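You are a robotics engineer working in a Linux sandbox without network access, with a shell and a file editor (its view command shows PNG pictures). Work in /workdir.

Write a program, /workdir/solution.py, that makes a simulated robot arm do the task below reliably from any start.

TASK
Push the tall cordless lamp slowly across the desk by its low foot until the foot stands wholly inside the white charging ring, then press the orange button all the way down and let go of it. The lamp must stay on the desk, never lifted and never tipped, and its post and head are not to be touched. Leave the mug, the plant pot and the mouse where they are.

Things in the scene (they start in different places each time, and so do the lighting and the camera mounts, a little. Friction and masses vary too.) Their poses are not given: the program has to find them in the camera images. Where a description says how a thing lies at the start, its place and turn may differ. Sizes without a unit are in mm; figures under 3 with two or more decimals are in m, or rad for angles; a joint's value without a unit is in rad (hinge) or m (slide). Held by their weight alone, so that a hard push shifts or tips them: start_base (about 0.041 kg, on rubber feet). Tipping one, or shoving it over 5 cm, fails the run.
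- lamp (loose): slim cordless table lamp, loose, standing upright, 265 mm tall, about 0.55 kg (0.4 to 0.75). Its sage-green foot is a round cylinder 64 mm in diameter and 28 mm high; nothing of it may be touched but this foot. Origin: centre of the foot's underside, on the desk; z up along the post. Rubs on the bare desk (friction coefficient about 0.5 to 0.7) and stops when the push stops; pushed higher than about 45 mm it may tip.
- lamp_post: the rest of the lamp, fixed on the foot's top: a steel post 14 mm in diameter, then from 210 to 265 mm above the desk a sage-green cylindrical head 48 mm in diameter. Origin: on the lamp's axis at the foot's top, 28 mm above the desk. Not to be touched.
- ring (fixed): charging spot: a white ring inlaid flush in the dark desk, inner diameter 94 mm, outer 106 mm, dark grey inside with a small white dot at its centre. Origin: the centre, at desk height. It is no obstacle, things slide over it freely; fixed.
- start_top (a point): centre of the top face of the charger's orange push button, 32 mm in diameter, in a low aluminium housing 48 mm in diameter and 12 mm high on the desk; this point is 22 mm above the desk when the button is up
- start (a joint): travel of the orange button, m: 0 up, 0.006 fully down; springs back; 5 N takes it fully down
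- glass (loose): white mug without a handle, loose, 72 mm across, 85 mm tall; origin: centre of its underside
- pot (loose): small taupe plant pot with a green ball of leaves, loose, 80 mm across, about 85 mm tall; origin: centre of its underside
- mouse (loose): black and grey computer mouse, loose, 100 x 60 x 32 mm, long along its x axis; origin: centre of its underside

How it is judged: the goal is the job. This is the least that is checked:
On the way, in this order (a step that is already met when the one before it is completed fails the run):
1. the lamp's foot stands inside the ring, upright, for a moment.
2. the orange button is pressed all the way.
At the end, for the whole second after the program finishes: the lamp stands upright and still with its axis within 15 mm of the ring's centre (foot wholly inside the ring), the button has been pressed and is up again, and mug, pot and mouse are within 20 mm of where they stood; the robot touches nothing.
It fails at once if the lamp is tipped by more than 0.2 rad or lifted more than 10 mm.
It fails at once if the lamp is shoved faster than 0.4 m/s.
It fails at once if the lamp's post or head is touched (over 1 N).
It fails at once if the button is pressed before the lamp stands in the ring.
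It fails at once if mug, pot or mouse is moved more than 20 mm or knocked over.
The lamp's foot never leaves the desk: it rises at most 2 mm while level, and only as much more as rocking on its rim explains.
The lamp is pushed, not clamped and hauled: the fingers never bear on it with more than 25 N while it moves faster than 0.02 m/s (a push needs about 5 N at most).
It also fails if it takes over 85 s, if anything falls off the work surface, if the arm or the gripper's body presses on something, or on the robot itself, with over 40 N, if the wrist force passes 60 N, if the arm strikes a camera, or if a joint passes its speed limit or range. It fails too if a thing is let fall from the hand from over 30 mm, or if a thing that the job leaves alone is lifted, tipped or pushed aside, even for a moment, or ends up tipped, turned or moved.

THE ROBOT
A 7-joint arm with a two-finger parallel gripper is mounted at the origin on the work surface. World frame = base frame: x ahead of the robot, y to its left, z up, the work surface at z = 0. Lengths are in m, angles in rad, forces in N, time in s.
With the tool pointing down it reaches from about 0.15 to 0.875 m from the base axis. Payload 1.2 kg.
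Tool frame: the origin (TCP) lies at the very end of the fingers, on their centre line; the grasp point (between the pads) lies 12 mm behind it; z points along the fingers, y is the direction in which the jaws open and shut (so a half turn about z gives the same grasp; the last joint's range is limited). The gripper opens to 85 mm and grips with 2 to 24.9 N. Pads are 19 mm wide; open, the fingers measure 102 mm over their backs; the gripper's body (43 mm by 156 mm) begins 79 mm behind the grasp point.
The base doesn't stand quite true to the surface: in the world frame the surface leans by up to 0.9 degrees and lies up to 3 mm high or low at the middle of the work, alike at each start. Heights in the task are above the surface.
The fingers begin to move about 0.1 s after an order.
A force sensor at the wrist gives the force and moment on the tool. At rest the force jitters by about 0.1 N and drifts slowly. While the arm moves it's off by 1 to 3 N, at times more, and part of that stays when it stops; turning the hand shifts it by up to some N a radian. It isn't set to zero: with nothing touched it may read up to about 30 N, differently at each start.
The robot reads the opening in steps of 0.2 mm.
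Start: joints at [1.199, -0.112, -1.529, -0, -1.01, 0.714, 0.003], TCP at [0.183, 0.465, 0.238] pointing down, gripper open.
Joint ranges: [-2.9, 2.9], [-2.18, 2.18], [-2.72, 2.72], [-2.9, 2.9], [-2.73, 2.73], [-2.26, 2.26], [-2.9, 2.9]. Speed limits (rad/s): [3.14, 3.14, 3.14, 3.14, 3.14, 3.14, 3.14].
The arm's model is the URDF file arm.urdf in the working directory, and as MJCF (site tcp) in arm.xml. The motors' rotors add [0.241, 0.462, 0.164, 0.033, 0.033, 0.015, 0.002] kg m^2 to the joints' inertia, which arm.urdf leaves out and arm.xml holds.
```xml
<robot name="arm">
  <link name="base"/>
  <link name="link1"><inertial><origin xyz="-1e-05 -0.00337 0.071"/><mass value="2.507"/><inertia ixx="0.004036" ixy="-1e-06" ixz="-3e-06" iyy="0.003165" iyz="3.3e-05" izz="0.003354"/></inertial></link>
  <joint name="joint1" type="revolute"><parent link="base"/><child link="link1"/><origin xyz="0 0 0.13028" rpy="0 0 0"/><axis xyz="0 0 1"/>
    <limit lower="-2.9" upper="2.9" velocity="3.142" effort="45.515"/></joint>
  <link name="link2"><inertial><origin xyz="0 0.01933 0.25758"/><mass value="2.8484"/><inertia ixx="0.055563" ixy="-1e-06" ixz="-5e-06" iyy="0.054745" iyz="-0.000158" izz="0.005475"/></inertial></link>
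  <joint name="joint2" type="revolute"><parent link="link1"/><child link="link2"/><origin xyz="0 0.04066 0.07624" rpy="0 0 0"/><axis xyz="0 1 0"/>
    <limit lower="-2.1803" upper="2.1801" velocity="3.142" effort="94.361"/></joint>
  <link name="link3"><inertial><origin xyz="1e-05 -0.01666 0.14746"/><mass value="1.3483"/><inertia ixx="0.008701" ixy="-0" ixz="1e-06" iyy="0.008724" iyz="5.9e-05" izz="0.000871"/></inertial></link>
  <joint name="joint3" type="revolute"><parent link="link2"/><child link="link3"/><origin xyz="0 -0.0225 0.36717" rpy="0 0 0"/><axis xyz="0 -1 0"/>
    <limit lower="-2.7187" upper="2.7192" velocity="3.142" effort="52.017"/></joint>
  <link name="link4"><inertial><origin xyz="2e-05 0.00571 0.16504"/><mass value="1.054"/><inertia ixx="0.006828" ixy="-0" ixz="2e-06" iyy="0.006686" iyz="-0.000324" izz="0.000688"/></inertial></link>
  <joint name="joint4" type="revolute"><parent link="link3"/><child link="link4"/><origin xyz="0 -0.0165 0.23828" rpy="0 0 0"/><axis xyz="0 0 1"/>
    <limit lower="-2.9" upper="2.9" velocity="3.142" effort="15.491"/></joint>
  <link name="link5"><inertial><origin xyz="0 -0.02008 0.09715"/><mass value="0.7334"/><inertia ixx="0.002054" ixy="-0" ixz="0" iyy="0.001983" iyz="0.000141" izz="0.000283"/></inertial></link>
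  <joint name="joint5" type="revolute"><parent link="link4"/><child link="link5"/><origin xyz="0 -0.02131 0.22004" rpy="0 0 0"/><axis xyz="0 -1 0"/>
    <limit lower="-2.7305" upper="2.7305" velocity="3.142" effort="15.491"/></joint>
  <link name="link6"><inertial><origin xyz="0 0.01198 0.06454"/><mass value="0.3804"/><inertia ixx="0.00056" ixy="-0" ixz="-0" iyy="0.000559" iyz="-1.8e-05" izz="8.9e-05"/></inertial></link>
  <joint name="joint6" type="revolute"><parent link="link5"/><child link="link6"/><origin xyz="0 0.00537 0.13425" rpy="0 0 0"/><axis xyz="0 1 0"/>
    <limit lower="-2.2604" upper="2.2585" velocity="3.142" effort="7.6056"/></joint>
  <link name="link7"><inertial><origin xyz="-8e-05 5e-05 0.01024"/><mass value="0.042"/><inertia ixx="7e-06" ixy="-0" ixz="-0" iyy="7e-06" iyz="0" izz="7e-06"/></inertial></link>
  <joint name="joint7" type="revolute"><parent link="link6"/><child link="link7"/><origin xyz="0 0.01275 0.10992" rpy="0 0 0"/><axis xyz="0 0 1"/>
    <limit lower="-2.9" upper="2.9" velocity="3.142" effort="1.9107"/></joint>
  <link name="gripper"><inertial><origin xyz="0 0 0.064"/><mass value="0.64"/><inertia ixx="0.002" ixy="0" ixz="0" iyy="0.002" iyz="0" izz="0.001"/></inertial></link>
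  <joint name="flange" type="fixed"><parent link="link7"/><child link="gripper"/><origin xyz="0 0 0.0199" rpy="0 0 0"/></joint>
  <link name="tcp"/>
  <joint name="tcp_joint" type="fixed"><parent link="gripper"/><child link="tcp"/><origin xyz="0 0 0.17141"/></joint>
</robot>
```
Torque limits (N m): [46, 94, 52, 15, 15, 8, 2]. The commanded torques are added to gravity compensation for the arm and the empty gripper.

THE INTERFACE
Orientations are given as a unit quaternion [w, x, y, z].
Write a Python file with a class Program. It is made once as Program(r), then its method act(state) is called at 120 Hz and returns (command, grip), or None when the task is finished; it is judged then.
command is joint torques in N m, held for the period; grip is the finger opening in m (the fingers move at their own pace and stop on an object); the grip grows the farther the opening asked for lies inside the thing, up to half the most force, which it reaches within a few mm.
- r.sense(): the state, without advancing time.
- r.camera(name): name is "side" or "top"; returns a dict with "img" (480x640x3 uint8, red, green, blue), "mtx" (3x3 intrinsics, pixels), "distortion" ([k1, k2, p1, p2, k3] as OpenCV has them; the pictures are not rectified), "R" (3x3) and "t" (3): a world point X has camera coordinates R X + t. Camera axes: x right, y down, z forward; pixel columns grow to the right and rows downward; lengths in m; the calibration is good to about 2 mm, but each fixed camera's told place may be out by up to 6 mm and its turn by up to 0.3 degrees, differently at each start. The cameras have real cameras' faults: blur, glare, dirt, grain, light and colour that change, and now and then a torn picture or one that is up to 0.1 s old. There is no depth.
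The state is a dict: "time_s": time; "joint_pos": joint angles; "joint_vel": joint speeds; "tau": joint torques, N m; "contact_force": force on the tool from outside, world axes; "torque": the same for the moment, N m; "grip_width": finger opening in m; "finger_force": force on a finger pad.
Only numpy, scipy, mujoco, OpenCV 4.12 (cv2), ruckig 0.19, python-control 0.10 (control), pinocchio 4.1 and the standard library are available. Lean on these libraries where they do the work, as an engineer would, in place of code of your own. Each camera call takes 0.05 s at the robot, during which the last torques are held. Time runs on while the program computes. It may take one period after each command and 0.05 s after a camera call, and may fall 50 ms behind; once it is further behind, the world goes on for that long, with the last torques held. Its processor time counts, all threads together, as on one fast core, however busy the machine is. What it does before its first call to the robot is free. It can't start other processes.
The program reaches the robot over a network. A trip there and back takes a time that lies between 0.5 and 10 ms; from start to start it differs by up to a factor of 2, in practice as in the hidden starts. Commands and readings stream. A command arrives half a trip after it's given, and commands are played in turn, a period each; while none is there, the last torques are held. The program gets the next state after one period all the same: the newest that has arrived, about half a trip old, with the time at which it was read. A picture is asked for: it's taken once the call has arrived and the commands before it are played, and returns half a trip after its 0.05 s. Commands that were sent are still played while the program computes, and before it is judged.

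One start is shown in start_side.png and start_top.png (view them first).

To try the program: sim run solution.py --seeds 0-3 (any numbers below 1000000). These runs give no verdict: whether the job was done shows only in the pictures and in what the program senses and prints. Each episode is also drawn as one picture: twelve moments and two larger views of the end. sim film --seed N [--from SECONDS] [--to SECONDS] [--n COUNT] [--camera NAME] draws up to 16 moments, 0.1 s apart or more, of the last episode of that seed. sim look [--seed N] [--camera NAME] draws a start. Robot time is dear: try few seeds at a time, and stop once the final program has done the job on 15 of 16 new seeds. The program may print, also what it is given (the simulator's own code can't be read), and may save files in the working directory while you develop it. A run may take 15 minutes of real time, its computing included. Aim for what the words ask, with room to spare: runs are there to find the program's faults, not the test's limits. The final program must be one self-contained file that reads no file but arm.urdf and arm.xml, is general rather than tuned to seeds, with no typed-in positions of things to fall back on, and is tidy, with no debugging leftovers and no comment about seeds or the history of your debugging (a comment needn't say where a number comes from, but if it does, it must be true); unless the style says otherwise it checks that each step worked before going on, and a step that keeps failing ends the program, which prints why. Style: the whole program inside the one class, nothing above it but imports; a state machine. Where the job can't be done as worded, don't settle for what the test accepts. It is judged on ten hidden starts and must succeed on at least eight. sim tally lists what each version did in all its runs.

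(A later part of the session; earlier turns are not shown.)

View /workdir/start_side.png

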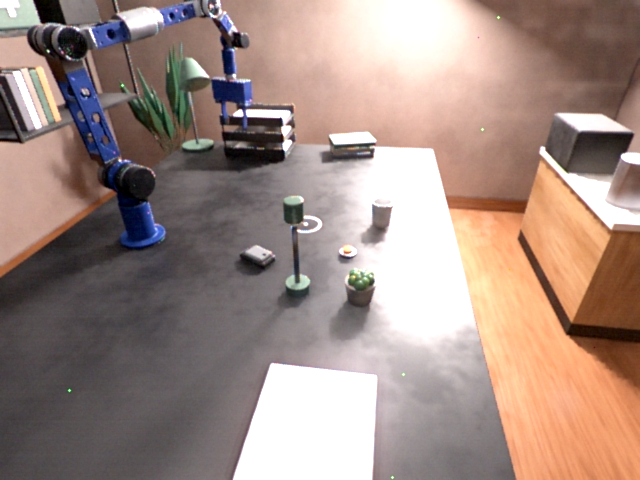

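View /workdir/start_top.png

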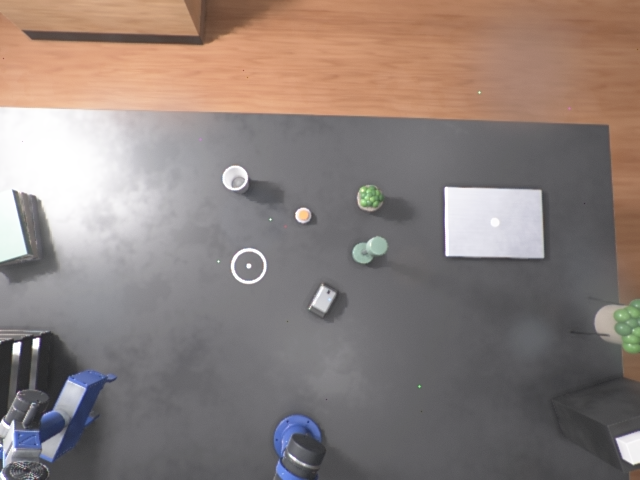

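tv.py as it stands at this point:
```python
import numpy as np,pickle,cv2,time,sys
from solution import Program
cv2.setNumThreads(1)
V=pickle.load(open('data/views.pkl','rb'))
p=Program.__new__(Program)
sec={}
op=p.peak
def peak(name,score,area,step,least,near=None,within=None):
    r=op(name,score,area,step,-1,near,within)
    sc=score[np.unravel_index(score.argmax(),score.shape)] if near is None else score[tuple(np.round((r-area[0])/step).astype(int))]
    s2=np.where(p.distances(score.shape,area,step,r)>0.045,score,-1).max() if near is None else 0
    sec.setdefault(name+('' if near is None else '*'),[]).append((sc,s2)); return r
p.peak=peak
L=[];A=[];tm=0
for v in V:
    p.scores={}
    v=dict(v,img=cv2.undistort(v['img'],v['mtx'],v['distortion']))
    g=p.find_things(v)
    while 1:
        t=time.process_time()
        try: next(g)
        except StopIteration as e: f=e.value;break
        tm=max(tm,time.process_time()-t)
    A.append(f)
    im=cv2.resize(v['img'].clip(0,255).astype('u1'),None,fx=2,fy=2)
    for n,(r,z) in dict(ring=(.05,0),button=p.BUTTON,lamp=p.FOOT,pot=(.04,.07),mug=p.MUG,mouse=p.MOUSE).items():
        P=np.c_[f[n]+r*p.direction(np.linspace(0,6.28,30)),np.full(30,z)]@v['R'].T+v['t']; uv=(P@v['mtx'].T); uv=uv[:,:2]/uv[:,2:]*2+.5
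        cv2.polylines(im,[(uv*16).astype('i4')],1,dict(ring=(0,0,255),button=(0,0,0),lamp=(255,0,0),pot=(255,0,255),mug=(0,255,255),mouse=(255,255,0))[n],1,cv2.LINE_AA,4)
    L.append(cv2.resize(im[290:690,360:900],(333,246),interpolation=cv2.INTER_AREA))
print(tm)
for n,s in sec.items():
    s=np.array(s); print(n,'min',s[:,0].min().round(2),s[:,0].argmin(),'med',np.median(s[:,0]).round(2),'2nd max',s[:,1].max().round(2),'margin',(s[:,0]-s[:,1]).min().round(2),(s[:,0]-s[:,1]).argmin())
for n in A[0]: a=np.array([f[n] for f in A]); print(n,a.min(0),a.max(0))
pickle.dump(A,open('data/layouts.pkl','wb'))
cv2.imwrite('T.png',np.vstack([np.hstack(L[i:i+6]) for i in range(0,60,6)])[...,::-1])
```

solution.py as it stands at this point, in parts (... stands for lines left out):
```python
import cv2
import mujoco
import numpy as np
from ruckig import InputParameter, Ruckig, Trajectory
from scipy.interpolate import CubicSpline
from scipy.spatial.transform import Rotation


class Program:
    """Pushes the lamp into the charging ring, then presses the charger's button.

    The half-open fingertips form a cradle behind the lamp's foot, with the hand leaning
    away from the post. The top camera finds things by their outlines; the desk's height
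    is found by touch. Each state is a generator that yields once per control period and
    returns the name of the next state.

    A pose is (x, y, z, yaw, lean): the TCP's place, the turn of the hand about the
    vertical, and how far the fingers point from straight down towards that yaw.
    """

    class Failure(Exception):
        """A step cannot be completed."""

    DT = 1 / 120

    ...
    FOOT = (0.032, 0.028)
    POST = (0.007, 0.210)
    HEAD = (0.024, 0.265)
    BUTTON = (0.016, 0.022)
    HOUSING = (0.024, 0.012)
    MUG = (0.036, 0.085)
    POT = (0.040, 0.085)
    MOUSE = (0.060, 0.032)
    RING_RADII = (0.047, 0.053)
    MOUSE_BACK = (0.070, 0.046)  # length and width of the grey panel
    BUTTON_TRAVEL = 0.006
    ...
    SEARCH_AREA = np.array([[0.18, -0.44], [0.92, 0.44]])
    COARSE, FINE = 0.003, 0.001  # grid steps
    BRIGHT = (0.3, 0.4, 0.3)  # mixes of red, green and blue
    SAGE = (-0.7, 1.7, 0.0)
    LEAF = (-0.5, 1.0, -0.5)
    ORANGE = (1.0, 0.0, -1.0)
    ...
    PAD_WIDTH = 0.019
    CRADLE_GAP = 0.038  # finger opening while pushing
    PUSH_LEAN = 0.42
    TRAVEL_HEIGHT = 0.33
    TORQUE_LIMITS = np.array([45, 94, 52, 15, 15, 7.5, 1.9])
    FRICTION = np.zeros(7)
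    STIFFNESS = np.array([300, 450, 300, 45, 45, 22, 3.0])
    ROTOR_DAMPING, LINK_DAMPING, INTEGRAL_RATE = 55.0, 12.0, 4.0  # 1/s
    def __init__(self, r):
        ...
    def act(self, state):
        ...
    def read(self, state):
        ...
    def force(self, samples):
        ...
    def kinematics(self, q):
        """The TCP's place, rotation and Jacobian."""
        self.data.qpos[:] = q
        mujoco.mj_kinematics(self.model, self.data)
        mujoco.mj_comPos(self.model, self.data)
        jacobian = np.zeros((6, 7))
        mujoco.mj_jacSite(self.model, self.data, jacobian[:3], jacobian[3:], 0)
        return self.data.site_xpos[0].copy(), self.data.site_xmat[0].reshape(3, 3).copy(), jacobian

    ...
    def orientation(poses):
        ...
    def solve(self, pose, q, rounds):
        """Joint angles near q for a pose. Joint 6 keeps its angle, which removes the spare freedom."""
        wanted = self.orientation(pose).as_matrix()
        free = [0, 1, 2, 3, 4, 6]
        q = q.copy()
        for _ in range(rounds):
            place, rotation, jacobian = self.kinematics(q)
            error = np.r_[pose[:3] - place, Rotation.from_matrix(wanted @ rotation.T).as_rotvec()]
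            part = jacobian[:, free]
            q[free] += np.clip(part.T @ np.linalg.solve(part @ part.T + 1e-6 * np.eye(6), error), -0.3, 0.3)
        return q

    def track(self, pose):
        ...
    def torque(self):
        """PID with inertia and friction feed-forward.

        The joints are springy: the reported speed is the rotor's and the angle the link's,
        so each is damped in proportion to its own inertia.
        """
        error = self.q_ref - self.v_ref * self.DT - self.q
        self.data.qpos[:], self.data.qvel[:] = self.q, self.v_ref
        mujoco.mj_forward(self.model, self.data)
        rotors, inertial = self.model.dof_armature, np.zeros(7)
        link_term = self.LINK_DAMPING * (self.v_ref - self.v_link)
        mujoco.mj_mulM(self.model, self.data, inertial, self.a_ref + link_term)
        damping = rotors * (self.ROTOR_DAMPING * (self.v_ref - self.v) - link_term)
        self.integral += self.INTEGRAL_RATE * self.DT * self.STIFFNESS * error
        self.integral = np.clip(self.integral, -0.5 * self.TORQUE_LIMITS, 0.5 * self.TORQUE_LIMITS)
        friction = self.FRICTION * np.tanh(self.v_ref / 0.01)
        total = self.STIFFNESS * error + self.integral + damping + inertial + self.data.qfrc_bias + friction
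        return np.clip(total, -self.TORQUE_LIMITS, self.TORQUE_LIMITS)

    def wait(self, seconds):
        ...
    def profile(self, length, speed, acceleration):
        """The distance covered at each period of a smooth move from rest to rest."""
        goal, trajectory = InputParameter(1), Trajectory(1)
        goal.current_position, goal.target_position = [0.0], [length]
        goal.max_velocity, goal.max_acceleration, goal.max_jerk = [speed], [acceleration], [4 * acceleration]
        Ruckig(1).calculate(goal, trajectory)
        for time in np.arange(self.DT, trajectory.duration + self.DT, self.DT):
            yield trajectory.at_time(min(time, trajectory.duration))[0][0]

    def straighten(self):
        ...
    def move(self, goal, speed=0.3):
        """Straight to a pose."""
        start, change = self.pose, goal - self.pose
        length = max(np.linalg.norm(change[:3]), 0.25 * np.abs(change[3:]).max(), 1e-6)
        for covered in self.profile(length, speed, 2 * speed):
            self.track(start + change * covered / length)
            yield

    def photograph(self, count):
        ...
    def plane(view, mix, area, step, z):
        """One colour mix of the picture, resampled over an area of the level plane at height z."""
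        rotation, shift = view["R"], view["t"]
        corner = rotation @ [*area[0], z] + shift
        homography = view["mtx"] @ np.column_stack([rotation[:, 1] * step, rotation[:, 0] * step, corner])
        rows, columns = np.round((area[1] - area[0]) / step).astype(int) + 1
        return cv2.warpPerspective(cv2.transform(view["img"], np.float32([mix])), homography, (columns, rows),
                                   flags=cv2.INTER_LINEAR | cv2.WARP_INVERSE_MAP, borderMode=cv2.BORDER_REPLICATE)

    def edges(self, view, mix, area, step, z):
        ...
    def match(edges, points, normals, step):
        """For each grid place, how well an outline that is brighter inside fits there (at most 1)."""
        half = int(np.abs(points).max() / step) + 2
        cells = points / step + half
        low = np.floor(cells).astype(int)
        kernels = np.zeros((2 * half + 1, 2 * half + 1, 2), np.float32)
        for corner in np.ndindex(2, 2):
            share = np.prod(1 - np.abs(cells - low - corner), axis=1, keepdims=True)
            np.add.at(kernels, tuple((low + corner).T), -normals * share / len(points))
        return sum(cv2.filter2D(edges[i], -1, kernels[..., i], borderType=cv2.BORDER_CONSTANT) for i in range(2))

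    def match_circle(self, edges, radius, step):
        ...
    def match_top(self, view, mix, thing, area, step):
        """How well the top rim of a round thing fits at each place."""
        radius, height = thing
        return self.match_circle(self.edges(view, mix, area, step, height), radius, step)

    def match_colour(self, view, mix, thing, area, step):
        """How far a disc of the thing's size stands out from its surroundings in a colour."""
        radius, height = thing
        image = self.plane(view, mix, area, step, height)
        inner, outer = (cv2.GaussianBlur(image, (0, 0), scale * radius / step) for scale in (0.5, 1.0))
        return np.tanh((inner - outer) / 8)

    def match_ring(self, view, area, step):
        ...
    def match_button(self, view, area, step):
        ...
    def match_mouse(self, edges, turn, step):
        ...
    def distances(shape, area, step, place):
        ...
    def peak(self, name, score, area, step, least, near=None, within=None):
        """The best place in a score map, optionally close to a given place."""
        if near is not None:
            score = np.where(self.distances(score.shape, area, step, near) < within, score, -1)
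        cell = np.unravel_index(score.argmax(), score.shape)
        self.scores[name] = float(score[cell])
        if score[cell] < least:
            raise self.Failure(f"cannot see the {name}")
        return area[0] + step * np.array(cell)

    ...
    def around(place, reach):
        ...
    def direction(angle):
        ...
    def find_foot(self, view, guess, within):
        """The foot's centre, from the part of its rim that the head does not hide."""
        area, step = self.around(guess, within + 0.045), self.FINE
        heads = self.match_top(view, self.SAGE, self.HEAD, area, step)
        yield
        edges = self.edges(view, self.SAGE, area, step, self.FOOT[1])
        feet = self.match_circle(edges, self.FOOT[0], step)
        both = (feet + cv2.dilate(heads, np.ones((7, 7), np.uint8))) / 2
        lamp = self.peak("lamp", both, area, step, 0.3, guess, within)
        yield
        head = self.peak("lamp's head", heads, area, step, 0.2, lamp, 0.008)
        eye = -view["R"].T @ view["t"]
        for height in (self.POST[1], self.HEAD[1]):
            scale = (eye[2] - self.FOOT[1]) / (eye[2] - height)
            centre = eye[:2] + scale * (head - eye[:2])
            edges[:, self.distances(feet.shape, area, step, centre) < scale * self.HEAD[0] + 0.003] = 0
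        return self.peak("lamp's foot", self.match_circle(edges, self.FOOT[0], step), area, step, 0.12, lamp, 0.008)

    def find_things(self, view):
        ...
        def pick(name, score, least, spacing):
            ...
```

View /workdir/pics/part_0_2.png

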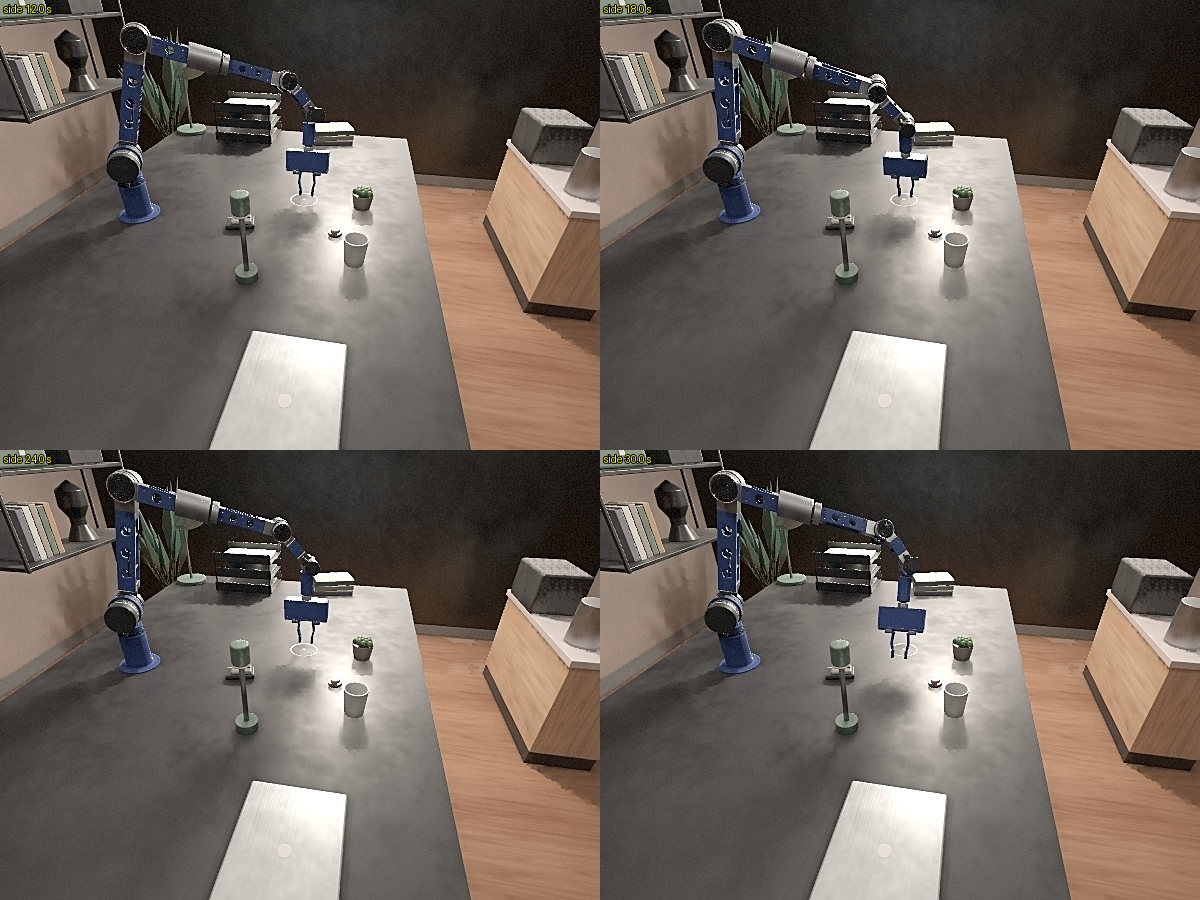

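```bash
cd /workdir; cat > solution.py <<'E'
import cv2
import mujoco
import numpy as np
from ruckig import InputParameter, Ruckig, Trajectory
from scipy.interpolate import make_interp_spline
from scipy.spatial.transform import Rotation


class Program:
    """Pushes the lamp into the charging ring, then presses the charger's button.

    The half-open fingertips form a cradle behind the lamp's foot, with the hand leaning
    away from the post. The top camera finds things by their outlines, the desk's height
    is found by touch, and seeing the lamp in the cradle gives the camera's offset.

    Each state is a generator that yields once per control period and returns the name
    of the next state. A pose is (x, y, z, yaw, lean): the TCP's place, the hand's turn
    about the vertical, and how far the fingers point from straight down towards that yaw.
    """

    class Failure(Exception):
        """A step did not work."""

    DT = 1 / 120
    MOST_FAILURES = 3
    LAST_RETRY_TIME = 62.0

    # Things: (radius, height of the top).
    FOOT = (0.032, 0.028)
    HEAD = (0.024, 0.265)
    BUTTON = (0.016, 0.022)
    HOUSING = (0.024, 0.012)
    MUG = (0.036, 0.085)
    POT = (0.040, 0.085)
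    MOUSE = (0.060, 0.032)
    HEAD_BOTTOM = 0.210
    RING_RADII = (0.047, 0.053)
    MOUSE_PANEL = (0.070, 0.046)  # length and width of its grey back
    BUTTON_TRAVEL = 0.006

    # Pictures.
    SEARCH_AREA = np.array([[0.18, -0.44], [0.92, 0.44]])  # opposite corners
    COARSE, FINE = 0.003, 0.001  # grid steps
    BRIGHT = (0.3, 0.4, 0.3)  # mixes of red, green and blue
    SAGE = (-0.7, 1.7, 0.0)
    LEAF = (-0.5, 1.0, -0.5)
    ORANGE = (1.0, 0.0, -1.0)

    # Pushing and pressing.
    TRAVEL_HEIGHT = 0.33  # above the lamp
    CRADLE_GAP = 0.038  # finger opening
    CRADLE_REACH = 0.034  # from the TCP to the axis of the cradled lamp
    PUSH_LEAN = 0.42
    TIP_DROP = 0.0033  # of the leaning fingertips' lowest corner below the TCP
    PUSH_HEIGHT = 0.012
    STANDOFF = 0.028  # between cradle and foot on the way down and up
    PUSH_SPEED, SEAT_SPEED, TOUCH_SPEED = 0.04, 0.018, 0.01
    WANTED_CLEARANCE, LEAST_CLEARANCE = 0.04, 0.008
    WANTED_ERROR, MOST_ERROR = 0.007, 0.012  # of the lamp from the ring's centre
    TOUCH_FORCE, PRESS_FORCE, JAM_FORCE, CRASH_FORCE = 3.5, 10.0, 13.0, 25.0

    # The hand as spheres in the tool frame, (x, y, z, radius): fingers, body and wrist.
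    HAND = np.array(
        [(0, y, z, 0.014) for y in (-0.024, 0.024) for z in (-0.012, -0.035, -0.06, -0.08)]
        + [(x, y, -0.102, 0.013) for x in (-0.011, 0.011) for y in np.linspace(-0.068, 0.068, 7)]
        + [(0, y, -0.15, 0.028) for y in (-0.056, 0, 0.056)]
        + [(0, 0, -0.2, 0.035), (0, 0, -0.25, 0.035), (0, 0, -0.3, 0.06)])

    # Joint control.
    TORQUE_LIMITS = np.array([45, 94, 52, 15, 15, 7.5, 1.9])
    STIFFNESS = np.array([300, 450, 300, 45, 45, 22, 3.0])
    ROTOR_DAMPING, LINK_DAMPING, INTEGRAL_RATE = 55.0, 12.0, 4.0  # 1/s
    DRY_FRICTION = np.array([0.7, 1.6, 1.0, 0.19, 0.19, 0.15, 0.03])
    VISCOUS_FRICTION = np.array([1.2, 1.3, 1.0, 0.8, 0.7, 0.4, 0.2])
    LOAD_FRICTION = 0.09  # share of the torque that gravity puts on a joint

    def __init__(self, r):
        cv2.setNumThreads(1)
        self.robot = r
        self.model = mujoco.MjModel.from_xml_path("arm.xml")
        self.data = mujoco.MjData(self.model)

        self.time = self.q = self.v = self.tcp = None
        self.forces = []
        self.rest_force = None
        self.pose = self.home = self.q_ref = None
        self.v_link, self.v_ref, self.a_ref, self.integral = np.zeros((4, 7))
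        self.grip = self.CRADLE_GAP

        self.places = {}  # as the camera has them
        self.offset = np.zeros(2)  # from the camera's places to the arm's
        self.ring_height = self.start_height = None
        self.path = self.path_length = self.flipped = None
        self.pressed = False
        self.failures = 0

        self.states = {state.__name__: state for state in (
            self.wake, self.survey, self.plan, self.feel_ring, self.approach, self.push,
            self.check_lamp, self.press, self.check_all, self.recover, self.give_up)}
        self.enter("wake")

    # ------------------------------------------------------------------ state machine

    def act(self, state):
        self.read(state)
        previous = self.q_ref
        try:
            if self.state not in ("wake", "recover", "give_up") and self.load() > self.CRASH_FORCE:
                raise self.Failure("the hand ran into something")
            next(self.step)
        except StopIteration as done:
            if done.value is None:
                return None
            self.enter(done.value)
        except self.Failure as failure:
            print(f"{self.time:.1f} s, {self.state}: {failure}")
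            self.failures += 1
            retry = self.failures < self.MOST_FAILURES and self.time < self.LAST_RETRY_TIME
            self.enter("recover" if retry else "give_up")
        speed = (self.q_ref - previous) / self.DT
        self.a_ref, self.v_ref = np.clip((speed - self.v_ref) / self.DT, -5, 5), speed
        return self.torque(), self.grip

    def enter(self, name):
        self.state, self.step = name, self.states[name]()

    def wake(self):
        """Eases the joints onto an exactly upright hand and zeroes the force sensor."""
        start, change = self.q_ref, self.solve(self.pose, self.q_ref, 10) - self.q_ref
        for share in self.profile(1.0, 3.0, 20.0):
            self.q_ref = start + share * change
            yield
        yield from self.wait(0.2)
        self.rest_force = self.force(20)
        self.home = np.r_[self.pose[:2], self.TRAVEL_HEIGHT, self.pose[3:]]
        return "survey"

    def survey(self):
        view = yield from self.photograph(6)
        self.places = yield from self.find_things(view)
        return "press" if self.lamp_error() <= self.allowed_error() else "plan"

    def plan(self):
        """Chooses the gentlest curve to the ring that keeps foot and hand clear of the other things."""
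        lamp, ring = self.places["lamp"], self.places["ring"]
        obstacles = self.obstacles()
        bends = np.linspace(-0.4, 0.4, 11) * min(1.0, self.lamp_error() / 0.2)
        options = []
        for first in bends:
            for second in bends:
                course = self.curve(lamp, ring, first, second)
                run_up = course[0] - np.r_[2 * self.STANDOFF * self.direction(course[0, 2]), 0]
                stations = np.vstack([run_up, course])
                feet = np.c_[stations[:, :2], np.zeros(len(stations)), np.full(len(stations), self.FOOT[0])]
                spheres = np.concatenate([self.hand_at(self.cradle(stations, 0.0)), feet[:, None]], axis=1)
                gaps = self.gaps(spheres, obstacles)
                lack = np.maximum(1 - gaps / self.WANTED_CLEARANCE, 0) ** 2
                bending = first ** 2 + second ** 2 + (first - second) ** 2
                cost = lack.max(axis=0).sum() + lack.mean(axis=0).sum() + 0.5 * bending
                options.append((gaps.min() < self.LEAST_CLEARANCE, cost, course))
                if len(options) % 4 == 0:
                    yield
        blocked, _, course = min(options, key=lambda option: option[:2])
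        if blocked:
            raise self.Failure("there is no clear way to the ring")

        covered = np.r_[0, np.cumsum(np.linalg.norm(np.diff(course[:, :2], axis=0), axis=1))]
        turns = np.round((course[:, 2].mean() - self.bearing(lamp + ring)) / np.pi)
        course[:, 2] -= 2 * np.pi * (turns // 2)
        self.flipped = bool(turns % 2)  # the half turn that keeps the last joint near its middle
        self.path, self.path_length = make_interp_spline(covered, course), covered[-1]
        return "feel_ring" if self.ring_height is None and self.lamp_error() > 0.15 else "approach"

    def feel_ring(self):
        pose = self.upright_pose(self.places["ring"], 0.02)
        yield from self.travel(pose)
        self.ring_height = yield from self.feel_desk()
        return "approach"

    def approach(self):
        """Brings the cradle down behind the foot, at a known height above the desk."""
        self.grip, self.start_height = self.CRADLE_GAP, 0.0
        pose = self.push_pose(-self.STANDOFF)
        pose[2] = 0.022
        yield from self.travel(pose)
        self.start_height = (yield from self.feel_desk()) - self.TIP_DROP
        if self.ring_height is None:
            self.ring_height = self.start_height
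        yield from self.move(self.push_pose(-self.STANDOFF), 0.04)
        yield from self.wait(0.4)
        return "push"

    def push(self):
        """Pushes in legs; between them the camera checks that the lamp sits in the cradle."""
        length = self.path_length
        legs = [(length, self.SEAT_SPEED)]
        if length > 0.12:
            legs = [(0.04, self.SEAT_SPEED), (length - 0.04, self.PUSH_SPEED), (length, self.SEAT_SPEED)]
        start, correction = -self.STANDOFF, np.zeros(2)
        for end, speed in legs:
            offset = self.offset
            for covered in self.profile(end - start, speed, 0.08):
                share = min(covered / min(end - start, 0.1), 1.0)
                self.offset = offset + correction * share ** 2 * (3 - 2 * share)
                self.track(self.push_pose(start + covered))
                if self.load() > self.JAM_FORCE:
                    raise self.Failure("the lamp does not slide")
                yield
            start = end
            yield from self.wait(0.25)
            if end < length:
                view = yield from self.photograph(4)
                cradled = self.tcp[:2] + self.CRADLE_REACH * self.direction(self.path(end)[2])
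                self.places["lamp"] = yield from self.find_foot(view, cradled - self.offset, 0.03)
                correction = cradled - self.places["lamp"] - self.offset
                if np.linalg.norm(correction) > 0.02:
                    raise self.Failure("the lamp is not in the cradle")
        return "check_lamp"

    def check_lamp(self):
        yield from self.move(self.shifted_back(self.pose, self.STANDOFF), 0.05)
        yield from self.wait(0.2)
        view = yield from self.photograph(5)
        self.places["lamp"] = yield from self.find_foot(view, self.places["ring"], 0.03)
        if self.lamp_error() > self.allowed_error():
            raise self.Failure(f"the lamp stands {1000 * self.lamp_error():.0f} mm from the ring's centre")
        return "press"

    def press(self):
        """Presses with shut fingers until the button has given way and met its stop."""
        top = (self.ring_height or 0.0) + self.BUTTON[1]
        pose = self.upright_pose(self.places["button"], top + 0.014)
        yield from self.rise()
        self.grip = 0.0
        yield from self.travel(pose)
        heights, forces = yield from self.descend(top - self.BUTTON_TRAVEL - 0.02, self.PRESS_FORCE, 0.3)
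        yield from self.move(pose, 0.03)
        stroke = heights[np.nonzero(forces < 1.2)[0][-1]] - heights.min()
        if stroke < 0.5 * self.BUTTON_TRAVEL or abs(top - self.BUTTON_TRAVEL - heights.min()) > 0.006:
            raise self.Failure("the button did not go down")
        self.pressed = True
        return "check_all"

    def check_all(self):
        yield from self.travel(self.home)
        yield from self.wait(0.2)
        view = yield from self.photograph(5)
        self.places["lamp"] = yield from self.find_foot(view, self.places["ring"], 0.03)
        if self.lamp_error() > self.MOST_ERROR:
            raise self.Failure("the lamp is no longer in the ring")
        print(f"Done: button pressed, lamp {1000 * self.lamp_error():.0f} mm from the ring's centre.")

    def recover(self):
        """Clears the camera's view for a fresh start."""
        yield from self.travel(self.home)
        yield from self.wait(0.2)
        return "check_all" if self.pressed else "survey"

    def give_up(self):
        print("Giving up: out of tries or time, for the reason above.")
        yield from self.rise()

    def lamp_error(self):
        return np.linalg.norm(self.places["lamp"] - self.places["ring"])

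    def allowed_error(self):
        """A lamp that is inside the ring but off its centre is nudged only while there is time."""
        return self.WANTED_ERROR if self.failures < 2 and self.time < 50 else self.MOST_ERROR

    # ------------------------------------------------------------------ geometry

    @staticmethod
    def direction(angle):
        return np.stack([np.cos(angle), np.sin(angle)], -1)

    @staticmethod
    def bearing(vector):
        return np.arctan2(vector[..., 1], vector[..., 0])

    @staticmethod
    def orientation(poses):
        return Rotation.from_euler("ZY", np.stack([poses[..., 3], np.pi - poses[..., 4]], -1))

    def curve(self, start, end, first, second):
        """Stations (x, y, heading) on a cubic that bulges sideways by two shares of its chord."""
        t = np.linspace(0, 1, 25)[:, None]
        chord = end - start
        side = np.array([-chord[1], chord[0]])
        places = start + t * chord + 3 * t * (1 - t) * (first * (1 - t) + second * t) * side
        slope = 3 * (first * (1 - t) * (1 - 3 * t) + second * t * (2 - 3 * t))
        return np.c_[places, self.bearing(chord) + np.arctan(slope)]

    def cradle(self, stations, desk):
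        """The poses that hold the lamp at stations."""
        poses = np.zeros((len(stations), 5))
        poses[:, :2] = stations[:, :2] - self.CRADLE_REACH * self.direction(stations[:, 2])
        poses[:, 2], poses[:, 3], poses[:, 4] = desk + self.PUSH_HEIGHT, stations[:, 2], self.PUSH_LEAN
        return poses

    def push_pose(self, covered):
        """The pose at a distance along the planned path; a negative one is on the run-up."""
        station = self.path(max(covered, 0.0))
        station[:2] += self.offset + min(covered, 0.0) * self.direction(station[2])
        span = (-self.STANDOFF, self.path_length + self.CRADLE_REACH)
        ring_height = self.start_height if self.ring_height is None else self.ring_height
        pose = self.cradle(station[None], np.interp(covered, span, (self.start_height, ring_height)))[0]
        if self.flipped:
            pose[3:] = pose[3] - np.pi, -pose[4]
        return pose

    def shifted_back(self, pose, distance):
        """The pose moved level, away from where its fingers point."""
        return pose - np.r_[distance * np.sign(pose[4]) * self.direction(pose[3]), 0, 0, 0]

    def obstacles(self, with_lamp=False):
        """Upright cylinders (x, y, radius, height)."""
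        things = [("button", (self.HOUSING[0], self.BUTTON[1])), ("mug", self.MUG), ("pot", self.POT),
                  ("mouse", self.MOUSE)]
        if with_lamp:
            things = things[1:] + [("lamp", self.FOOT), ("lamp", self.HEAD)]
        return np.array([[*self.places[name], *size] for name, size in things])

    def hand_at(self, poses):
        centres = poses[:, None, :3] + self.HAND[:, :3] @ self.orientation(poses).as_matrix().transpose(0, 2, 1)
        return np.dstack([centres, np.tile(self.HAND[:, 3], (len(poses), 1))])

    @staticmethod
    def gaps(spheres, obstacles):
        """The least gap between each set of spheres and each obstacle."""
        x, y, z, radius = np.moveaxis(spheres, -1, 0)[..., None]
        beside = np.hypot(x - obstacles[:, 0], y - obstacles[:, 1]) - obstacles[:, 2]
        above = z - obstacles[:, 3]
        return (np.where(above > 0, np.hypot(np.maximum(beside, 0), above), beside) - radius).min(axis=1)

    def upright_pose(self, place, height):
        """An upright hand over a place, turned so that it has most room on the way down."""
        obstacles = self.obstacles(with_lamp=True)
        heights = np.linspace(height - 0.02, self.TRAVEL_HEIGHT, 12)
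        options = []
        for yaw in self.bearing(place) + np.linspace(-np.pi / 2, np.pi / 2, 13):
            gaps = self.gaps(self.hand_at(np.array([[*place, z, yaw, 0] for z in heights])), obstacles).min(axis=0)
            lack = np.maximum(1 - gaps / self.WANTED_CLEARANCE, 0) ** 2
            options.append((gaps.min() < self.LEAST_CLEARANCE, lack.sum() + 0.01 * abs(yaw - self.pose[3]), yaw))
        blocked, _, yaw = min(options)
        if blocked:
            raise self.Failure("there is no room for the hand")
        return np.r_[place + self.offset, height, yaw, 0.0]

    # ------------------------------------------------------------------ motions

    def wait(self, seconds):
        for _ in range(round(seconds / self.DT)):
            yield

    def profile(self, length, speed, acceleration):
        """The distance covered at each period of a smooth move from rest to rest."""
        goal, trajectory = InputParameter(1), Trajectory(1)
        goal.current_position, goal.target_position = [0.0], [length]
        goal.max_velocity, goal.max_acceleration, goal.max_jerk = [speed], [acceleration], [5 * acceleration]
        Ruckig(1).calculate(goal, trajectory)
        for time in np.arange(self.DT, trajectory.duration + self.DT, self.DT):
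            yield trajectory.at_time(min(time, trajectory.duration))[0][0]

    def move(self, goal, speed=0.3):
        """Straight to a pose."""
        start, change = self.pose, goal - self.pose
        length = max(np.linalg.norm(change[:3]), 0.25 * np.abs(change[3:]).max(), 1e-6)
        for covered in self.profile(length, speed, max(2.5 * speed, 0.1)):
            self.track(start + change * covered / length)
            yield

    def overhead(self, pose):
        """Where a way down to the pose begins: a leaning hand keeps well behind the lamp's head."""
        pose = self.shifted_back(pose, 0.15 * max(self.TRAVEL_HEIGHT - pose[2], 0))
        pose[2] = self.TRAVEL_HEIGHT
        return pose

    def rise(self):
        yield from self.move(self.overhead(self.pose), 0.25)

    def travel(self, goal):
        """Up, across above everything, and down to a pose."""
        yield from self.rise()
        yield from self.move(self.overhead(goal))
        yield from self.move(goal, 0.22)

    def descend(self, lowest, force, dwell):
        """Slowly down until something pushes back with a force; returns the heights and forces met."""
        yield from self.wait(0.4)
        rest, unloaded = self.force(24)[2], self.integral
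        trace = []
        for _ in self.move(np.r_[self.pose[:2], lowest, self.pose[3:]], self.TOUCH_SPEED):
            trace.append((self.tcp[2], self.force(6)[2] - rest))
            if trace[-1][1] > force:
                break
            yield
        else:
            raise self.Failure("the fingers met nothing on the way down")
        for _ in self.wait(dwell):
            trace.append((self.tcp[2], self.force(6)[2] - rest))
            yield
        self.integral = unloaded
        return np.transpose(trace)

    def feel_desk(self):
        """The TCP's height when the fingertips touch the desk."""
        heights, _ = yield from self.descend(-0.02, self.TOUCH_FORCE, 0.0)
        if heights[-1] > 0.016:
            raise self.Failure("the fingers met something above the desk")
        return heights[-1]

    # ------------------------------------------------------------------ arm

    def read(self, state):
        q, time = np.array(state["joint_pos"]), state["time_s"]
        self.tcp, rotation, _ = self.kinematics(q)
        if self.q is None:
            self.q_ref = q
            self.pose = np.r_[self.tcp, self.bearing(rotation[:, 1]) - np.pi / 2, 0.0]
        elif time > self.time:
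            self.v_link = (q - self.q) / (time - self.time)
        self.q, self.v, self.time = q, np.array(state["joint_vel"]), time
        self.forces = self.forces[-30:] + [np.array(state["contact_force"])]

    def force(self, samples):
        return np.mean(self.forces[-samples:], axis=0)

    def load(self):
        return np.linalg.norm(self.force(6) - self.rest_force)

    def kinematics(self, q):
        """The TCP's place, rotation and Jacobian."""
        self.data.qpos[:] = q
        mujoco.mj_kinematics(self.model, self.data)
        mujoco.mj_comPos(self.model, self.data)
        site, jacobian = self.data.site("tcp"), np.zeros((6, 7))
        mujoco.mj_jacSite(self.model, self.data, jacobian[:3], jacobian[3:], site.id)
        return site.xpos.copy(), site.xmat.reshape(3, 3).copy(), jacobian

    def solve(self, pose, q, rounds):
        """Joint angles near q for a pose. Joint 6 keeps its angle, which removes the spare freedom."""
        wanted = self.orientation(pose).as_matrix()
        free = [0, 1, 2, 3, 4, 6]
        q = q.copy()
        for _ in range(rounds):
            place, rotation, jacobian = self.kinematics(q)
            error = np.r_[pose[:3] - place, Rotation.from_matrix(wanted @ rotation.T).as_rotvec()]
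            part = jacobian[:, free]
            q[free] += part.T @ np.linalg.solve(part @ part.T + 1e-6 * np.eye(6), error)
        return q

    def track(self, pose):
        q = self.solve(pose, self.q_ref, 2)
        lowest, highest = self.model.jnt_range.T
        if np.any((q < lowest + 0.1) | (q > highest - 0.1) | (np.abs(q - self.q_ref) > 2.5 * self.DT)):
            raise self.Failure("the arm cannot reach that far")
        self.pose, self.q_ref = pose, q

    def torque(self):
        """PID with inertia and friction feed-forward.

        The joints are springy. The reported speed follows the rotor and the angle the link,
        so each is damped in proportion to its own inertia.
        """
        error = self.q_ref - self.v_ref * self.DT - self.q
        self.data.qpos[:] = self.q
        mujoco.mj_forward(self.model, self.data)
        link_term, inertial = self.LINK_DAMPING * (self.v_ref - self.v_link), np.zeros(7)
        mujoco.mj_mulM(self.model, self.data, inertial, self.a_ref + link_term)
        damping = self.model.dof_armature * (self.ROTOR_DAMPING * (self.v_ref - self.v) - link_term)
        dry = self.DRY_FRICTION + self.LOAD_FRICTION * np.abs(self.data.qfrc_bias)
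        friction = dry * np.tanh(self.v_ref / 0.004) + self.VISCOUS_FRICTION * self.v_ref
        self.integral = np.clip(self.integral + self.INTEGRAL_RATE * self.DT * self.STIFFNESS * error,
                                -0.3 * self.TORQUE_LIMITS, 0.3 * self.TORQUE_LIMITS)
        total = self.STIFFNESS * error + self.integral + damping + inertial + friction
        return np.clip(total, -self.TORQUE_LIMITS, self.TORQUE_LIMITS)

    # ------------------------------------------------------------------ pictures

    def photograph(self, count):
        """An undistorted top view: a trimmed mean of a few pictures, against grain and tears."""
        images = []
        for _ in range(count):
            picture = self.robot.camera("top")
            images.append(picture["img"])
            yield from self.wait(0.04)
        total = np.zeros(images[0].shape, np.float32)
        for image in images:
            total += image
        yield
        total -= np.min(images, axis=0)
        total -= np.max(images, axis=0)
        yield
        view = {key: np.array(picture[key], float) for key in ("mtx", "distortion", "R", "t")}
        view["img"] = cv2.undistort(total / (count - 2), view["mtx"], view["distortion"])
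        yield
        return view

    @staticmethod
    def plane(view, mix, area, step, z):
        """One colour mix of the picture, resampled over an area of the level plane at height z."""
        rotation = view["R"]
        corner = rotation @ [*area[0], z] + view["t"]
        homography = view["mtx"] @ np.column_stack([rotation[:, 1] * step, rotation[:, 0] * step, corner])
        rows, columns = np.round((area[1] - area[0]) / step).astype(int) + 1
        return cv2.warpPerspective(cv2.transform(view["img"], np.float32([mix])), homography, (columns, rows),
                                   flags=cv2.INTER_LINEAR | cv2.WARP_INVERSE_MAP, borderMode=cv2.BORDER_REPLICATE)

    def edges(self, view, mix, area, step, z):
        """Slopes along x and y, scaled so that any clear edge has about unit length."""
        image = cv2.GaussianBlur(self.plane(view, mix, area, step, z), (0, 0), 0.002 / step)
        slope = np.array(np.gradient(image))
        size = np.hypot(*slope)
        grain = 3 * np.median(size[::3, ::3]) + 100 * step
        nearby = cv2.dilate(size, np.ones((2 * round(0.004 / step) + 1,) * 2, np.uint8))
        return slope / np.hypot(nearby, grain)

    @staticmethod
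    def match(edges, points, normals, step):
        """For each grid place, how well an outline that is brighter inside fits there (at most 1)."""
        half = int(np.abs(points).max() / step) + 2
        cells = points / step + half
        low = np.floor(cells).astype(int)
        kernels = np.zeros((2 * half + 1, 2 * half + 1, 2), np.float32)
        for corner in np.ndindex(2, 2):
            share = np.prod(1 - np.abs(cells - low - corner), axis=1, keepdims=True)
            np.add.at(kernels, tuple((low + corner).T), -normals * share / len(points))
        return sum(cv2.filter2D(edges[i], -1, kernels[..., i], borderType=cv2.BORDER_CONSTANT) for i in range(2))

    def match_circle(self, edges, radius, step):
        normals = self.direction(np.linspace(0, 2 * np.pi, 180, endpoint=False))
        return self.match(edges, radius * normals, normals, step)

    def match_top(self, view, mix, thing, area, step):
        """How well the top rim of a round thing fits at each place."""
        radius, height = thing
        return self.match_circle(self.edges(view, mix, area, step, height), radius, step)

    def match_colour(self, view, mix, thing, area, step):
        """How far a disc of the thing's size stands out from its surroundings in a colour."""
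        radius, height = thing
        image = self.plane(view, mix, area, step, height)
        inner, outer = (cv2.GaussianBlur(image, (0, 0), scale * radius / step) for scale in (0.5, 1.0))
        return np.tanh((inner - outer) / 8)

    def match_ring(self, view, area, step):
        edges = self.edges(view, self.BRIGHT, area, step, 0.0)
        inner, outer = self.RING_RADII
        return (self.match_circle(edges, outer + 0.001, step) - self.match_circle(edges, inner - 0.001, step)) / 2

    def match_button(self, view, area, step):
        return (self.match_top(view, self.ORANGE, self.BUTTON, area, step)
                + self.match_top(view, self.BRIGHT, self.HOUSING, area, step)) / 2

    def match_mouse(self, edges, turn, step):
        along = np.linspace(-0.8, 0.8, 20)[:, None]
        sides = np.array([[1, 0], [0, 1], [-1, 0], [0, -1]])
        points = np.vstack([side + along * side[::-1] for side in sides]) * self.MOUSE_PANEL / 2
        axes = self.direction(np.array([turn, turn + np.pi / 2]))
        return self.match(edges, points @ axes, np.repeat(sides, len(along), 0) @ axes, step)

    @staticmethod
    def disc(shape, area, step, centre, radius):
        """Which grid places lie within a radius of a centre."""
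        x, y = (area[0, i] - centre[i] + step * np.arange(shape[i]) for i in range(2))
        return np.hypot(x[:, None], y) < radius

    @staticmethod
    def seen_at(view, place, height, z):
        """Where the line of sight to a point at a height crosses the plane at z, and the scale there."""
        eye = -view["R"].T @ view["t"]
        scale = (eye[2] - z) / (eye[2] - height)
        return eye[:2] + scale * (place - eye[:2]), scale

    def peak(self, name, score, area, step, least, near=None, within=None):
        """The best place in a score map, optionally close to a given place."""
        if near is not None:
            score = np.where(self.disc(score.shape, area, step, near, within), score, -1)
        cell = np.unravel_index(score.argmax(), score.shape)
        if score[cell] < least:
            raise self.Failure(f"cannot see the {name}")
        return area[0] + step * np.array(cell)

    def find_foot(self, view, guess, within):
        """The foot's centre near a guess, from the part of its rim that the head does not hide."""
        area, step = guess + (within + 0.045) * np.array([[-1], [1]]), self.FINE
        heads = self.match_top(view, self.SAGE, self.HEAD, area, step)
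        yield
        edges = self.edges(view, self.SAGE, area, step, self.FOOT[1])
        both = (self.match_circle(edges, self.FOOT[0], step) + cv2.dilate(heads, np.ones((7, 7), np.uint8))) / 2
        lamp = self.peak("lamp", both, area, step, 0.35, guess, within)
        yield
        head = self.peak("lamp's head", heads, area, step, 0.2, lamp, 0.008)
        for height in (self.HEAD_BOTTOM, self.HEAD[1]):
            centre, scale = self.seen_at(view, head, height, self.FOOT[1])
            edges[:, self.disc(heads.shape, area, step, centre, scale * self.HEAD[0] + 0.003)] = 0
        feet = self.match_circle(edges, self.FOOT[0], step)
        return self.peak("lamp's foot", feet + 0.1 * heads, area, step, 0.05, lamp, 0.008)

    def find_things(self, view):
        """Every thing's place on the desk."""
        area, step = self.SEARCH_AREA, self.COARSE
        found, taken = {}, []

        def pick(name, score, least):
            for place, radius in taken:
                score[self.disc(score.shape, area, step, place, radius)] = -1
            found[name] = self.peak(name, score, area, step, least)
            taken.append((found[name], 0.055))

        found["ring"] = self.peak("ring", self.match_ring(view, area, step), area, step, 0.3)
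        yield
        score = self.match_button(view, area, step)
        yield
        pick("button", 0.7 * score + 0.3 * self.match_colour(view, self.ORANGE, self.BUTTON, area, step), 0.5)
        yield
        score = cv2.dilate(self.match_top(view, self.SAGE, self.HEAD, area, step), np.ones((3, 3), np.uint8))
        yield
        pick("lamp", (score + self.match_top(view, self.SAGE, self.FOOT, area, step)) / 2, 0.35)
        taken.append((self.seen_at(view, found["lamp"], self.HEAD[1], self.MUG[1])[0], 0.025))
        yield
        pick("pot", self.match_colour(view, self.LEAF, (self.POT[0], 0.8 * self.POT[1]), area, step), 0.15)
        yield
        pick("mug", self.match_top(view, self.BRIGHT, self.MUG, area, step), 0.25)
        yield
        edges = self.edges(view, self.BRIGHT, area, step, self.MOUSE[1])
        score = np.zeros_like(score)
        for turn in np.linspace(0, np.pi, 18, endpoint=False):
            score = np.maximum(score, self.match_mouse(edges, turn, step))
            yield
        pick("mouse", score, 0.35)

        for name, matcher in (("ring", self.match_ring), ("button", self.match_button)):
            close = found[name] + 0.07 * np.array([[-1], [1]])
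            found[name] = self.peak(name, matcher(view, close, self.FINE), close, self.FINE, 0.3, found[name], 0.008)
            yield
        found["lamp"] = yield from self.find_foot(view, found["lamp"], 0.012)
        return found
E
cat > tp.py <<'E'
# offline: plan + kinematic dry run on the recorded layouts
import numpy as np,pickle,matplotlib; matplotlib.use('Agg'); import matplotlib.pyplot as P
from solution import Program
A=pickle.load(open('data/layouts.pkl','rb'))
f,ax=P.subplots(6,10,figsize=(20,10)); Q=[];G=[]
def run(g,p):
    while 1:
        q=p.q_ref
        try: next(g)
        except StopIteration as e: return e.value
        Q.append(np.r_[p.q_ref,(p.q_ref-q)*120])
for i,(a,L) in enumerate(zip(ax.flat,A)):
    p=Program(None); p.places=dict(L)
    p.read(dict(joint_pos=[1.199,-.112,-1.529,0,-1.01,.714,.003],joint_vel=np.zeros(7),time_s=0,contact_force=np.zeros(3)))
    run(p.wake(),p); run(p.plan(),p); p.start_height=p.ring_height=0
    run(p.travel(p.upright_pose(L['ring'],.02)),p); run(p.travel(p.push_pose(-.028)),p)
    S=np.linspace(0,p.path_length,40); ps=np.array([p.push_pose(s) for s in S])
    for x in ps: run(p.move(x),p)
    g=p.gaps(p.hand_at(ps),p.obstacles()).min(0); c=p.path(S); o=p.obstacles()
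    gf=(np.linalg.norm(c[:,None,:2]-o[:,:2],axis=2)-o[:,2]-.032).min()
    p.places['lamp']=L['ring']; b=p.upright_pose(L['button'],.036); run(p.travel(b),p); run(p.travel(p.home),p)
    gb=p.gaps(p.hand_at(np.array([[*b[:2],z,*b[3:]] for z in np.linspace(.016,.3,30)])),p.obstacles(1)).min()
    G.append((g.min(),gf,gb,abs(np.diff(c[:,2])/np.diff(S)).max()))
    a.plot(-c[:,1],c[:,0]); a.plot(-c[0,1],c[0,0],'go')
    for x in o: a.add_patch(P.Circle((-x[1],x[0]),x[2],color='k'))
    a.set_title('%d: %d %d %d'%(i,g.min()*1e3,gf*1e3,gb*1e3),size=9); a.axis('equal'); a.axis('off')
Q=np.array(Q); np.set_printoptions(precision=3,suppress=True,linewidth=150); print(Q.min(0),Q.max(0),np.min(G,0),np.max(G,0),sep='\n'); P.tight_layout(); P.savefig('T.png')
E
python tp.py
```

View /workdir/T.png

```text
Traceback (most recent call last):
  File "/workdir/tp.py", line 16, in <module>
    run(p.travel(p.upright_pose(L['ring'],.02)),p); run(p.travel(p.push_pose(-.028)),p)
                                                    ~~~^^^^^^^^^^^^^^^^^^^^^^^^^^^^^^^^
  File "/workdir/tp.py", line 9, in run
    try: next(g)
         ~~~~^^^
  File "/workdir/solution.py", line 384, in travel
    yield from self.move(self.overhead(goal))
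  File "/workdir/solution.py", line 369, in move
    self.track(start + change * covered / length)
    ~~~~~~~~~~^^^^^^^^^^^^^^^^^^^^^^^^^^^^^^^^^^^
  File "/workdir/solution.py", line 456, in track
    raise self.Failure("the arm cannot reach that far")
solution.Program.Failure: the arm cannot reach that far
```

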